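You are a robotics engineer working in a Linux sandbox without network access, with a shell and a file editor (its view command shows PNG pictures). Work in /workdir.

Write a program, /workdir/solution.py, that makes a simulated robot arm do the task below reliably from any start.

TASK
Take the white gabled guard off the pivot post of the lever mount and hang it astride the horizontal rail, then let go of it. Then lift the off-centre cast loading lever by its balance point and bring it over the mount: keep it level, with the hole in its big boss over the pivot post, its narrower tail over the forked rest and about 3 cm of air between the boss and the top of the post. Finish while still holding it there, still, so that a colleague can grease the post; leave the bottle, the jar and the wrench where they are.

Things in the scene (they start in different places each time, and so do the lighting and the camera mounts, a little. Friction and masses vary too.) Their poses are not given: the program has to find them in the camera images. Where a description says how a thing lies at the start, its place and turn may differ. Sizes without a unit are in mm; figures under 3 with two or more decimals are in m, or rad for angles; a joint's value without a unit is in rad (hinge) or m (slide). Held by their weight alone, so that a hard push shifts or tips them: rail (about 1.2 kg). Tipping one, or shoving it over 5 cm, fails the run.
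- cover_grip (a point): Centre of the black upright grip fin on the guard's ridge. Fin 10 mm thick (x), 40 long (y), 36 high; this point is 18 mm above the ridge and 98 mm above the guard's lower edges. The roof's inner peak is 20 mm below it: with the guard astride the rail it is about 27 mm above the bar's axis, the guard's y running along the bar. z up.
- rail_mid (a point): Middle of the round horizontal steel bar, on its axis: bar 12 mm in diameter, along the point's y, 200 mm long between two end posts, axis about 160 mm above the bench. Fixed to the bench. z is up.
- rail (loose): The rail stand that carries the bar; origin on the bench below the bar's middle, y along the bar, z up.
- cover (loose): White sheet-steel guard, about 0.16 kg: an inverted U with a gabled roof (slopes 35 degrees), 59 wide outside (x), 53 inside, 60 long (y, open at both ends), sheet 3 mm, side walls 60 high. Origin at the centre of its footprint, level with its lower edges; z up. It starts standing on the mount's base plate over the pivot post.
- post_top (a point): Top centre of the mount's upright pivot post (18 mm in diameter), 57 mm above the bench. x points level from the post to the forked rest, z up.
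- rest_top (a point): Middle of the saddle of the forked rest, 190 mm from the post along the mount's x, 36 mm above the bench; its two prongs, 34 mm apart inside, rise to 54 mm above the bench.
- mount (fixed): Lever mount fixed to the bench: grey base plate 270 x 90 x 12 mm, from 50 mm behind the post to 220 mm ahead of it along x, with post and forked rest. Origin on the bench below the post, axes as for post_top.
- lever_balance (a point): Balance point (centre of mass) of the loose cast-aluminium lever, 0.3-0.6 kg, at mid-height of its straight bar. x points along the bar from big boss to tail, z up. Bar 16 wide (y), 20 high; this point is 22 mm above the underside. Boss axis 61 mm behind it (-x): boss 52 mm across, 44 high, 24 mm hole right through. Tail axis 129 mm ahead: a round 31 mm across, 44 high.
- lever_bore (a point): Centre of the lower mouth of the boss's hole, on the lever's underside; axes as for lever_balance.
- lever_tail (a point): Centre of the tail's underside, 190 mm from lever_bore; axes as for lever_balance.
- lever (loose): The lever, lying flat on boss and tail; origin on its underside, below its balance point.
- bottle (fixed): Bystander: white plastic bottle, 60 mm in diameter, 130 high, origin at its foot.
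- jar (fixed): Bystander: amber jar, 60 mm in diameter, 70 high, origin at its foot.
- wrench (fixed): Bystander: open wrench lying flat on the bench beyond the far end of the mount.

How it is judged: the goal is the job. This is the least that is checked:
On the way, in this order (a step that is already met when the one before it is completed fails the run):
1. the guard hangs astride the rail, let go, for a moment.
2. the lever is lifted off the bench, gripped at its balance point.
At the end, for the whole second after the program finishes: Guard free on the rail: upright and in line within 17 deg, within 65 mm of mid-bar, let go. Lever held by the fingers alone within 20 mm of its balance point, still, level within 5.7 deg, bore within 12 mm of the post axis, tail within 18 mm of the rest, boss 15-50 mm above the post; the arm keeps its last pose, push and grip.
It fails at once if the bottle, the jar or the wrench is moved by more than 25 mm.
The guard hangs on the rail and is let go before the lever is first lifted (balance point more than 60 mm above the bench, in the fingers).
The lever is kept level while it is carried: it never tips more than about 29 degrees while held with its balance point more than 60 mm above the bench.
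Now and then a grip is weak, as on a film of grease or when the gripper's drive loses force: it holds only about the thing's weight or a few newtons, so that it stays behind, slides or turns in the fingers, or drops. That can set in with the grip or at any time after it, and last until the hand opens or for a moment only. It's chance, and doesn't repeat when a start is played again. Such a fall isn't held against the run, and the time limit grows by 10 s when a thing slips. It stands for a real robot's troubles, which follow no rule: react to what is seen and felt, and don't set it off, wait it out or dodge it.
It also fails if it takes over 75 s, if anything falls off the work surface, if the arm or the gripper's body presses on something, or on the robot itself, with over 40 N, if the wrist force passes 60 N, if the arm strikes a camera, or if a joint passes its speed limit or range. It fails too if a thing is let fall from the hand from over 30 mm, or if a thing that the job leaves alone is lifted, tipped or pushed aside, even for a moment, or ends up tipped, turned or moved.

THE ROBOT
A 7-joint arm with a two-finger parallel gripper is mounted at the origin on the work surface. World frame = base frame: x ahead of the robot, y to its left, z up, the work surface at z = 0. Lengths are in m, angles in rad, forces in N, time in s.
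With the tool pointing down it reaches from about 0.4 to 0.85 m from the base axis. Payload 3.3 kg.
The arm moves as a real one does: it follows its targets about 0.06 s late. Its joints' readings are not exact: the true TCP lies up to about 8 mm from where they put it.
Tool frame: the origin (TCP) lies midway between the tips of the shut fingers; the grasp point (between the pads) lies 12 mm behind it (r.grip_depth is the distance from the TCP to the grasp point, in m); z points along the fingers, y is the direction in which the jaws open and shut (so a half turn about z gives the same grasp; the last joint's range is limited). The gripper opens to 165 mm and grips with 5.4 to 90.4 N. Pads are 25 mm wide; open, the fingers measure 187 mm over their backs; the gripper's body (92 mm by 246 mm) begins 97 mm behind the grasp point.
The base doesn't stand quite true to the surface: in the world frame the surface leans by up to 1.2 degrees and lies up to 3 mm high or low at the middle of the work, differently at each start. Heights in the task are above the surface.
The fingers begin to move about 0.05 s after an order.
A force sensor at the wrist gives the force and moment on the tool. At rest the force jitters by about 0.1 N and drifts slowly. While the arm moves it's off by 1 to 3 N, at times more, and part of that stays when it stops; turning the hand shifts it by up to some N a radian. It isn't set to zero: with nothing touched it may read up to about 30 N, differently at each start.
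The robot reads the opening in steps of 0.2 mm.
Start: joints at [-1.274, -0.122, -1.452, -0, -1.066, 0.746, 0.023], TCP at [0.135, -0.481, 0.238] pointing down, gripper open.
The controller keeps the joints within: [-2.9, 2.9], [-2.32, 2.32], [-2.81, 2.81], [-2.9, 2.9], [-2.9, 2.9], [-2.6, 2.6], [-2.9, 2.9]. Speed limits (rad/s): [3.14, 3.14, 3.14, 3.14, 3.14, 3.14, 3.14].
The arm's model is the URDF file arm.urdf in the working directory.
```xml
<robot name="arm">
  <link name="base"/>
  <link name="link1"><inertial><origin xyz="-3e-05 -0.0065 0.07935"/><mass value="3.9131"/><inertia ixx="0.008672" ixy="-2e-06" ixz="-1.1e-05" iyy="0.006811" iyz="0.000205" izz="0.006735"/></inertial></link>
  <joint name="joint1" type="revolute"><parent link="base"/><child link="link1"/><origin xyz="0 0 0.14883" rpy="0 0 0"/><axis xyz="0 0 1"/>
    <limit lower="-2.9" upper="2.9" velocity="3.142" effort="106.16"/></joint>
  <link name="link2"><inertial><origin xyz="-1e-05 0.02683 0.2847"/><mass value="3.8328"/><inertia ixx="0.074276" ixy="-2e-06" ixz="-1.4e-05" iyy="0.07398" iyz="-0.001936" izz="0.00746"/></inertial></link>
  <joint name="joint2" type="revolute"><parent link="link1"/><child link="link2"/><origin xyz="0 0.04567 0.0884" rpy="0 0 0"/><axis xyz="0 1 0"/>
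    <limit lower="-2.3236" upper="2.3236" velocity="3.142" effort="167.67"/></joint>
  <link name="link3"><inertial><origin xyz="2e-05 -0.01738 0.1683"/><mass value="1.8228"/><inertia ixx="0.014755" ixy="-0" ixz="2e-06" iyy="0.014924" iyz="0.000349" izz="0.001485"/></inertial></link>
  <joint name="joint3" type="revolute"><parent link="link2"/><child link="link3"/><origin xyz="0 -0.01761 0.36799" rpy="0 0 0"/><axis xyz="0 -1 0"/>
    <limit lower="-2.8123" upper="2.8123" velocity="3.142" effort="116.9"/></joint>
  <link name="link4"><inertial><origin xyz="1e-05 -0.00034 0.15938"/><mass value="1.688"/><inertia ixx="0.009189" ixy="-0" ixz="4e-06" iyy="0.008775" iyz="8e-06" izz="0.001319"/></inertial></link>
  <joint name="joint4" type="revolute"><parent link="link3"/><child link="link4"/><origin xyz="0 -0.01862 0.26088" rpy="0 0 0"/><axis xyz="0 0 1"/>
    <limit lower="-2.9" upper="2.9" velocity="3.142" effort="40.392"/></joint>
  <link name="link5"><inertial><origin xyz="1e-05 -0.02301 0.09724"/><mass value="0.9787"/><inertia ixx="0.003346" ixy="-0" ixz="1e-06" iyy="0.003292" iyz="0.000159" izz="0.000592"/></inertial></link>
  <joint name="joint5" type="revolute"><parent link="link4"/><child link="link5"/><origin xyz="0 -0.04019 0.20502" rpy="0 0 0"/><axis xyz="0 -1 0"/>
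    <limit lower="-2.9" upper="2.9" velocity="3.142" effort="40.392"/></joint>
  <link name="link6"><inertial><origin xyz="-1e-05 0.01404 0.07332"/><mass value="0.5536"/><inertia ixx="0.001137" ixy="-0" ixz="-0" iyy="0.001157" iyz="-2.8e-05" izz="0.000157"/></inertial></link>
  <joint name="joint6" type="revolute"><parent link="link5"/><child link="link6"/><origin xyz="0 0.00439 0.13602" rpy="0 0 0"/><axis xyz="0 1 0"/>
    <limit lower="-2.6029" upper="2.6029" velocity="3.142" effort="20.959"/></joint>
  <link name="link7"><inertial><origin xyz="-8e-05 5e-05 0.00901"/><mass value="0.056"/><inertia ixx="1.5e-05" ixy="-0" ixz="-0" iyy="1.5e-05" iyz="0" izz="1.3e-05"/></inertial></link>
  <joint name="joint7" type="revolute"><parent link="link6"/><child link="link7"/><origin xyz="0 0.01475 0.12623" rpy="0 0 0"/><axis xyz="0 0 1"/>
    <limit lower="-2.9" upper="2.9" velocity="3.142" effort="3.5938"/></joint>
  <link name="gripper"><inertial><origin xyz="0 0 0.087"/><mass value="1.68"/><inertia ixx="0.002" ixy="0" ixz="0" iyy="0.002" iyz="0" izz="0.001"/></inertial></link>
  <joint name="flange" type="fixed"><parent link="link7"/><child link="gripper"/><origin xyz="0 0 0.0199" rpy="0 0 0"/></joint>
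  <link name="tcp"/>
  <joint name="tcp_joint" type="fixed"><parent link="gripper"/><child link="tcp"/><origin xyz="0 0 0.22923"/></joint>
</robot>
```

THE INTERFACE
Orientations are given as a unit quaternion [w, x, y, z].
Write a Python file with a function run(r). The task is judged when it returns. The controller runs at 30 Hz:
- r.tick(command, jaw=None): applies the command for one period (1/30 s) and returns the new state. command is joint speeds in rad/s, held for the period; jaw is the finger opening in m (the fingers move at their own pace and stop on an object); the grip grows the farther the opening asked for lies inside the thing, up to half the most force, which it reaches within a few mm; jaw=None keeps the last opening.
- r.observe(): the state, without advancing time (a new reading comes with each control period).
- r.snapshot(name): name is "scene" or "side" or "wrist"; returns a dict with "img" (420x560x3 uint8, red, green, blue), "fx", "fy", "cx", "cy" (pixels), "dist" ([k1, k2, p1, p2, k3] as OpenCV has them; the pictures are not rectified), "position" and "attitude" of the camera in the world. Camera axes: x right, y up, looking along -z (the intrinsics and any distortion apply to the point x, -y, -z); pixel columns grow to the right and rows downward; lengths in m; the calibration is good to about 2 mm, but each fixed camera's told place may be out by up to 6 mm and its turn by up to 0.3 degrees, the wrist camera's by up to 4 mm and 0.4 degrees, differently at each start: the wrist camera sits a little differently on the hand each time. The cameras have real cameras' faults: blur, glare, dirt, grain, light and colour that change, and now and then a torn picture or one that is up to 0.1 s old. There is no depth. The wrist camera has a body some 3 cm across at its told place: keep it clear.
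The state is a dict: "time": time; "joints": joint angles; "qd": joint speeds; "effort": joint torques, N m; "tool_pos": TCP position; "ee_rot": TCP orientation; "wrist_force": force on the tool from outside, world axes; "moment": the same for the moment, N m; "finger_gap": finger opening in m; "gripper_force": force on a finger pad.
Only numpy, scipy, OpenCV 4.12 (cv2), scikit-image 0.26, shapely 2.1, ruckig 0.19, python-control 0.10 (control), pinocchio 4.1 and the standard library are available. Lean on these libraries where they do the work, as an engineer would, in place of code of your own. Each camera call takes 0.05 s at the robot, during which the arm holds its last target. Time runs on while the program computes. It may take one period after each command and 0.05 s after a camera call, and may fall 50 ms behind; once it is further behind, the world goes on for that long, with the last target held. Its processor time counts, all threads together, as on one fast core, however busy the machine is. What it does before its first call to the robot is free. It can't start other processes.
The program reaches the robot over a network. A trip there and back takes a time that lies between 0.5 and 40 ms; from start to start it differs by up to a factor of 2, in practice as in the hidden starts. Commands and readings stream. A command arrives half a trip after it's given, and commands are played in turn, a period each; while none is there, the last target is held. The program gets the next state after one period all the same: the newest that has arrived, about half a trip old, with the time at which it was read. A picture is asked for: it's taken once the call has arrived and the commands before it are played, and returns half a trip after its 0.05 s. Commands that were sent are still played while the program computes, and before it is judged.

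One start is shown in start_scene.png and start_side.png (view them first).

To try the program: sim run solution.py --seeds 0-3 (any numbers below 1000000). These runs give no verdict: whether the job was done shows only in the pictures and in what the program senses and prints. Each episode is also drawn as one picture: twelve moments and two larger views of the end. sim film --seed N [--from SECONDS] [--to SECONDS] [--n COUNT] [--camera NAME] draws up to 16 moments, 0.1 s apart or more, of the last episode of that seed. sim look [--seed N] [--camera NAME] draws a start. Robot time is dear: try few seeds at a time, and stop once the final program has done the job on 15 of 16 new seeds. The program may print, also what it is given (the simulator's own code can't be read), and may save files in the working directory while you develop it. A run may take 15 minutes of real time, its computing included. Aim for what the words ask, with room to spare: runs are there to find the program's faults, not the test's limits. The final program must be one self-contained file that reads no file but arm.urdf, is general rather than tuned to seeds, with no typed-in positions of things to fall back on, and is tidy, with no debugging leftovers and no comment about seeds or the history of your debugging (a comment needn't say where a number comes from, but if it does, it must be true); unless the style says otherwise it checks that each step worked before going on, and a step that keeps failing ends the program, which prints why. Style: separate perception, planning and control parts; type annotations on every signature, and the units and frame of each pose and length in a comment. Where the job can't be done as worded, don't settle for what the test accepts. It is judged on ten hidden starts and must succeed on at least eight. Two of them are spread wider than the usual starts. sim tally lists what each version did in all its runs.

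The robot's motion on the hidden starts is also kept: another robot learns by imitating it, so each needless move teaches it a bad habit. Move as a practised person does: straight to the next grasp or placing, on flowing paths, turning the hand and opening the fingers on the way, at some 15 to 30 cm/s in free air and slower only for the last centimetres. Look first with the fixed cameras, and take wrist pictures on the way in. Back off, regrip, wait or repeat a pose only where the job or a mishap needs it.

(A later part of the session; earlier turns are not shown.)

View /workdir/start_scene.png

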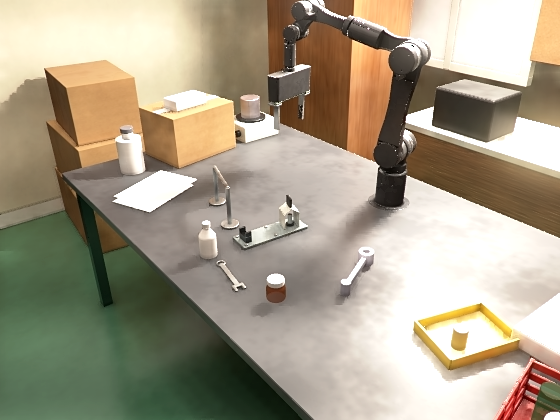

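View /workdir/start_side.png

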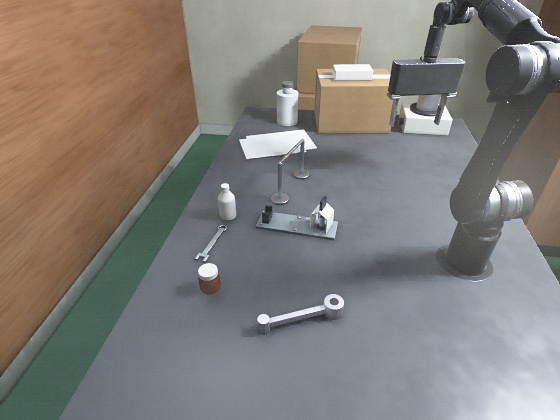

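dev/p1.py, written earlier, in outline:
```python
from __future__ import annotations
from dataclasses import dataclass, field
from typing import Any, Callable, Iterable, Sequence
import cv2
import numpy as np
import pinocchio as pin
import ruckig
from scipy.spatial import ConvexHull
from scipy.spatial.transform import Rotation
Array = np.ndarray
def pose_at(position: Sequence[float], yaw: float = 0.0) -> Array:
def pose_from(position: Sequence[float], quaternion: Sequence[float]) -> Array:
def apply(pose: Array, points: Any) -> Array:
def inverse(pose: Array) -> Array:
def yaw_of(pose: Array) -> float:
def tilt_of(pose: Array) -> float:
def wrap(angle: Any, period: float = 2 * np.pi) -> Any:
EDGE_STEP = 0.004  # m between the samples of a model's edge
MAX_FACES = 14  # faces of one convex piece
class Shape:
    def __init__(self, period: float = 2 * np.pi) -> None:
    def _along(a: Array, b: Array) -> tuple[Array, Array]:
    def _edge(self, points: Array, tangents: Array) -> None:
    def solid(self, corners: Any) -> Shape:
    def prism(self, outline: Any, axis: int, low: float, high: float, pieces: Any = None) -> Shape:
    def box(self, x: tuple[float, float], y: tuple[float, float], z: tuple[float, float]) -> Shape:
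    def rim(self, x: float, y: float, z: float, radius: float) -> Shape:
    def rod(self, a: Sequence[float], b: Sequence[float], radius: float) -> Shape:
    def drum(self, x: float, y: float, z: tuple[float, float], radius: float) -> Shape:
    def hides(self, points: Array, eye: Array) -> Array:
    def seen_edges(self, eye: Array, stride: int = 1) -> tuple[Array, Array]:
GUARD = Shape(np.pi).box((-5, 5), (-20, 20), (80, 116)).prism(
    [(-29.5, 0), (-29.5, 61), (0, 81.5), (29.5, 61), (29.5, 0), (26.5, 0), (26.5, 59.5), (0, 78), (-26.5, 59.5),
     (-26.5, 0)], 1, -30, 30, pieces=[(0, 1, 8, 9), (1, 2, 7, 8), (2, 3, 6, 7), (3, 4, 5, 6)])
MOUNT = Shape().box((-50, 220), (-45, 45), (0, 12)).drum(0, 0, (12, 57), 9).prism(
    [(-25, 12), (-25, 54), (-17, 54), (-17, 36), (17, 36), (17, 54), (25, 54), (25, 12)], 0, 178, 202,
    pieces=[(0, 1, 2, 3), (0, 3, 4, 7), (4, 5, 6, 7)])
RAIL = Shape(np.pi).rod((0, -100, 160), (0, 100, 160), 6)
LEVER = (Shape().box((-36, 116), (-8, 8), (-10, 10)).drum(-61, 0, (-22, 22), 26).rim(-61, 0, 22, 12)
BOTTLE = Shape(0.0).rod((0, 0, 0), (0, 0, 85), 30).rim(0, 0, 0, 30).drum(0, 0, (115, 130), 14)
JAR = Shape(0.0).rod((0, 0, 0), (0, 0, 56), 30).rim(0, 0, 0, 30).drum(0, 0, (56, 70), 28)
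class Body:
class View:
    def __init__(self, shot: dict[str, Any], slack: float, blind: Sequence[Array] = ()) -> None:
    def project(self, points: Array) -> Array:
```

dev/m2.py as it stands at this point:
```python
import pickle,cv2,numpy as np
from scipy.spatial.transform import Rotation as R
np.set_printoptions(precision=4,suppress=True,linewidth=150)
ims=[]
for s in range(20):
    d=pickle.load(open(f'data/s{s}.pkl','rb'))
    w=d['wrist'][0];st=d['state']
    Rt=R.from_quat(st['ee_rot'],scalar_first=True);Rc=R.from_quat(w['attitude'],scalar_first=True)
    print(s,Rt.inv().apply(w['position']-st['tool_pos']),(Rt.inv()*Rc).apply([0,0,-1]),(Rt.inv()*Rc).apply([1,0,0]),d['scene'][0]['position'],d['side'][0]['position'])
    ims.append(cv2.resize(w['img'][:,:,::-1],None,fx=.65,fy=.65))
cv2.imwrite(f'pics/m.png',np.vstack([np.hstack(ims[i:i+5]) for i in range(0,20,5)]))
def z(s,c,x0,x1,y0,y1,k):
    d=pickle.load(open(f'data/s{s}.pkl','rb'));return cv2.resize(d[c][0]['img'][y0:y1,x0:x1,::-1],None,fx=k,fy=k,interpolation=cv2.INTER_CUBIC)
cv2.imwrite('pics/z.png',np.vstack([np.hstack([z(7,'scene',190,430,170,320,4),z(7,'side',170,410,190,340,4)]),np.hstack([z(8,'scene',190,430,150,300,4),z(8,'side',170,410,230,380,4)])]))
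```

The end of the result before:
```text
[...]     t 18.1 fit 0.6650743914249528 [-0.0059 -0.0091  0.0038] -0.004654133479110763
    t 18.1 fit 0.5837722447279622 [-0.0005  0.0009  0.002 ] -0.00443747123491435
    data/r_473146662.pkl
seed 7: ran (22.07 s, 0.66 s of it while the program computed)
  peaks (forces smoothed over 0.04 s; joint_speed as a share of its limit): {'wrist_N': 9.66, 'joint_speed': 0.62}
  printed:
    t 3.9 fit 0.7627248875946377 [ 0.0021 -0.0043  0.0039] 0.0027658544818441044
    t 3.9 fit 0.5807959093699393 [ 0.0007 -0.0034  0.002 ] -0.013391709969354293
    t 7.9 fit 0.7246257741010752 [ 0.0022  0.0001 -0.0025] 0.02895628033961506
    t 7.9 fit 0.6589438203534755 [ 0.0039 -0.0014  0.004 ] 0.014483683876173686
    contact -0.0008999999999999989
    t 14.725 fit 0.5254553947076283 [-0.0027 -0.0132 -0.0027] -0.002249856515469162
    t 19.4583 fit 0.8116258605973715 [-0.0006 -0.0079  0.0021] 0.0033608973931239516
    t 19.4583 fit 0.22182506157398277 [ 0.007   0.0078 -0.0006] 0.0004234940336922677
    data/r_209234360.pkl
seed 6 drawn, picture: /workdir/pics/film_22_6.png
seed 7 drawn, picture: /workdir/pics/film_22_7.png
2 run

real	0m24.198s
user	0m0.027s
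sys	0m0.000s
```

```bash
cd /workdir; cat > dev/show.py <<'E'
import sys,pickle,numpy as np,cv2
rows=[]
for f in sys.argv[1:]:
    log,shots=pickle.load(open(f,'rb'))[:2]
    ims=[s[1]['img'][:,:,::-1] for s in shots[2:]]
    while len(ims)%4: ims.append(ims[0]*0)
    rows+=[np.hstack(ims[i:i+4]) for i in range(0,len(ims),4)]
cv2.imwrite('pics/m.png',np.vstack(rows))
E
python3 dev/show.py data/r_473146662.pkl; cp pics/m.png pics/a.png;python3 dev/show.py data/r_209234360.pkl; python3 -c "import matplotlib"
```

View /workdir/pics/a.png

View /workdir/pics/m.png

View /workdir/pics/film_22_7.png

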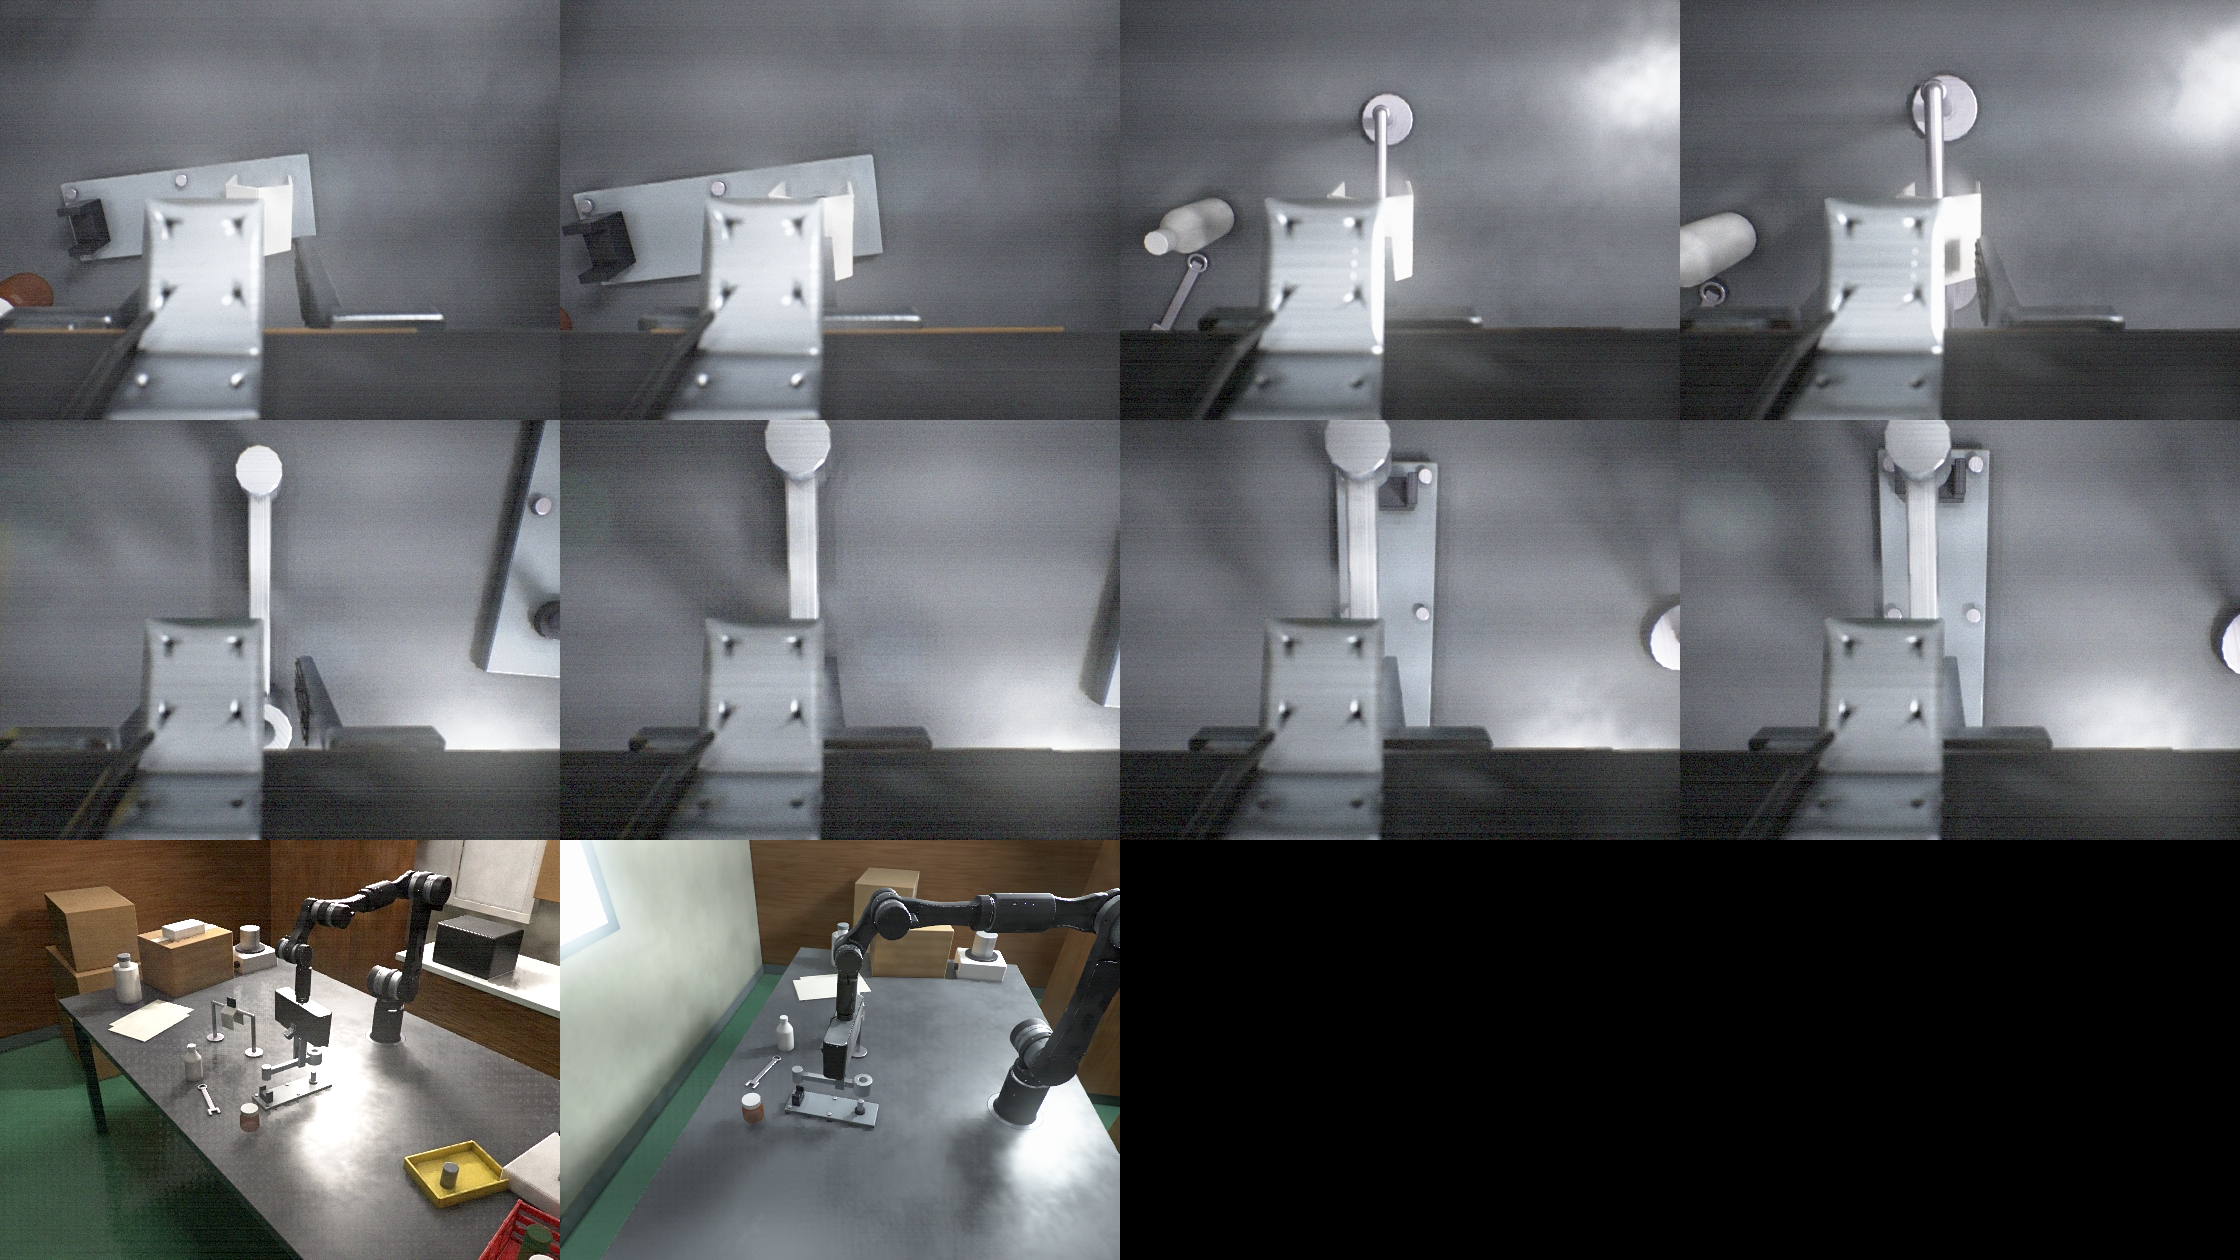

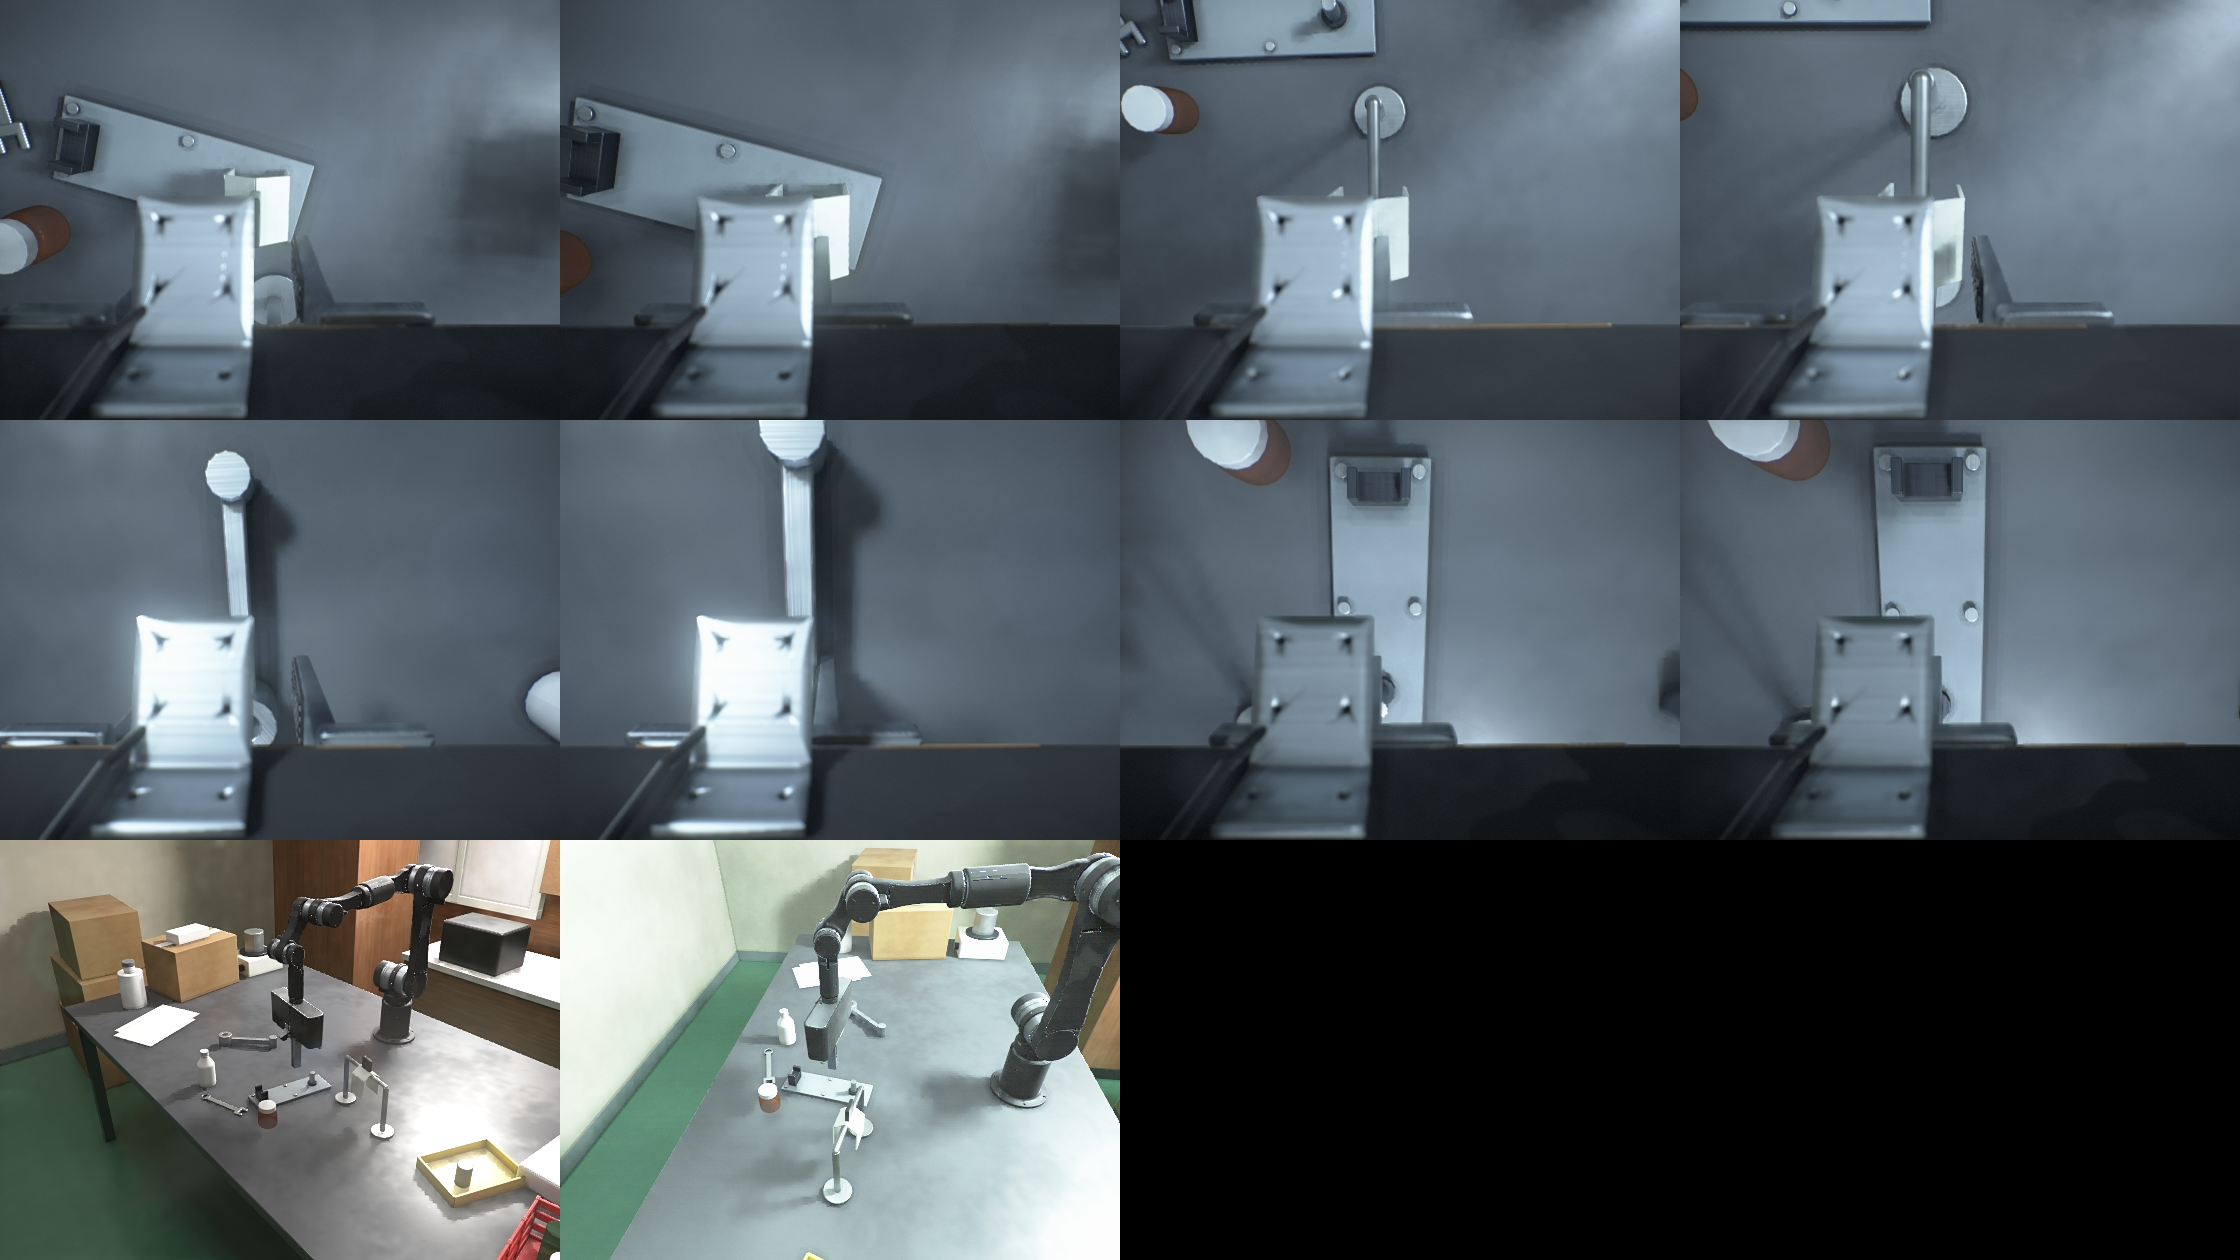

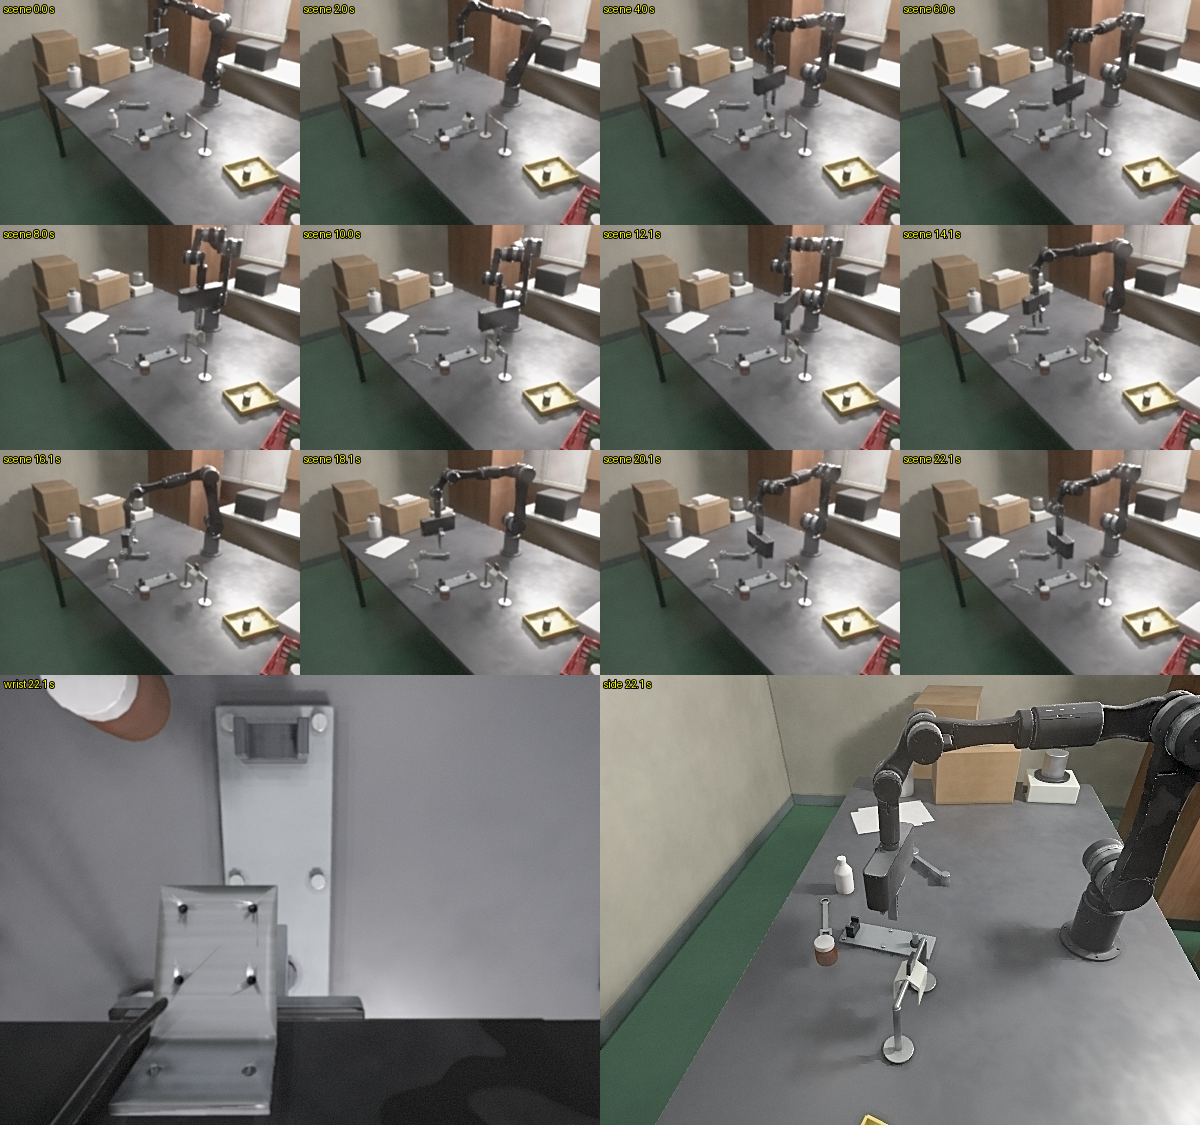

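```bash
cd /workdir; cat > dev/plot.py <<'E'
import sys,pickle,numpy as np,matplotlib;matplotlib.use('Agg');import matplotlib.pyplot as plt
fs=sys.argv[1:]
fig,ax=plt.subplots(6,len(fs),figsize=(10*len(fs) if len(fs)>1 else 16,13),squeeze=False,sharex='col')
for k,f in enumerate(fs):
    log,shots=pickle.load(open(f,'rb'))[:2]
    g=lambda n:np.array([l[0][n] for l in log]);t=g('time')
    ax[0,k].plot(t,g('wrist_force')-g('wrist_force')[0]);ax[1,k].plot(t,g('moment')-g('moment')[0])
    ax[2,k].plot(t,g('finger_gap')*1000,t,g('gripper_force'));ax[2,k].set_ylim(-2,70)
    p=g('tool_pos');ax[3,k].plot(t[1:],np.linalg.norm(np.diff(p,axis=0),axis=1)/np.maximum(np.diff(t),.01),t,p[:,2])
    ax[4,k].plot(t,np.array([l[1] for l in log])-g('joints'));ax[4,k].set_ylim(-.01,.01);ax[5,k].plot(t,g('joints'))
    for a in ax[:,k]:a.grid()
plt.tight_layout();plt.savefig('pics/p.png',dpi=90)
E
python3 dev/plot.py data/r_473146662.pkl data/r_209234360.pkl
cat > dev/t2.py <<'E'
import sys,pickle,time;sys.path.insert(0,'dev')
import p1 as P,viz,numpy as np,cv2
BL=[np.array([(115,178),(278,178),(278,306),(560,300),(560,420),(0,420),(0,306),(115,290)])]
log,shots=pickle.load(open('data/r_209234360.pkl','rb'))
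b=pickle.load(open('data/b7.pkl','rb'));B=[P.Body(s,p) for s,p in zip([P.MOUNT,P.GUARD,P.RAIL,P.LEVER],b)]
sp=[.01,.01,.005,.015,.015,.05];ims=[]
for i,j in((2,[0,1]),(8,[0]),(5,[2]),(6,[3])):
    v=P.View(shots[i][1],.3,BL);ims.append(viz.draw(P,v,[P.fit(B[k],[v],sp,[B[1]] if i==2 and k==0 else [],18) for k in j],3,(40,350,20,330)))
cv2.imwrite('pics/m.png',np.vstack([np.hstack(ims[:2]),np.hstack(ims[2:])]))
cv2.imwrite('pics/z.png',cv2.resize(shots[-1][1]['img'][210:370,220:340,::-1],None,fx=5,fy=5,interpolation=cv2.INTER_CUBIC))
E
python3 dev/t2.py
```

View /workdir/pics/p.png

View /workdir/pics/m.png

View /workdir/pics/z.png

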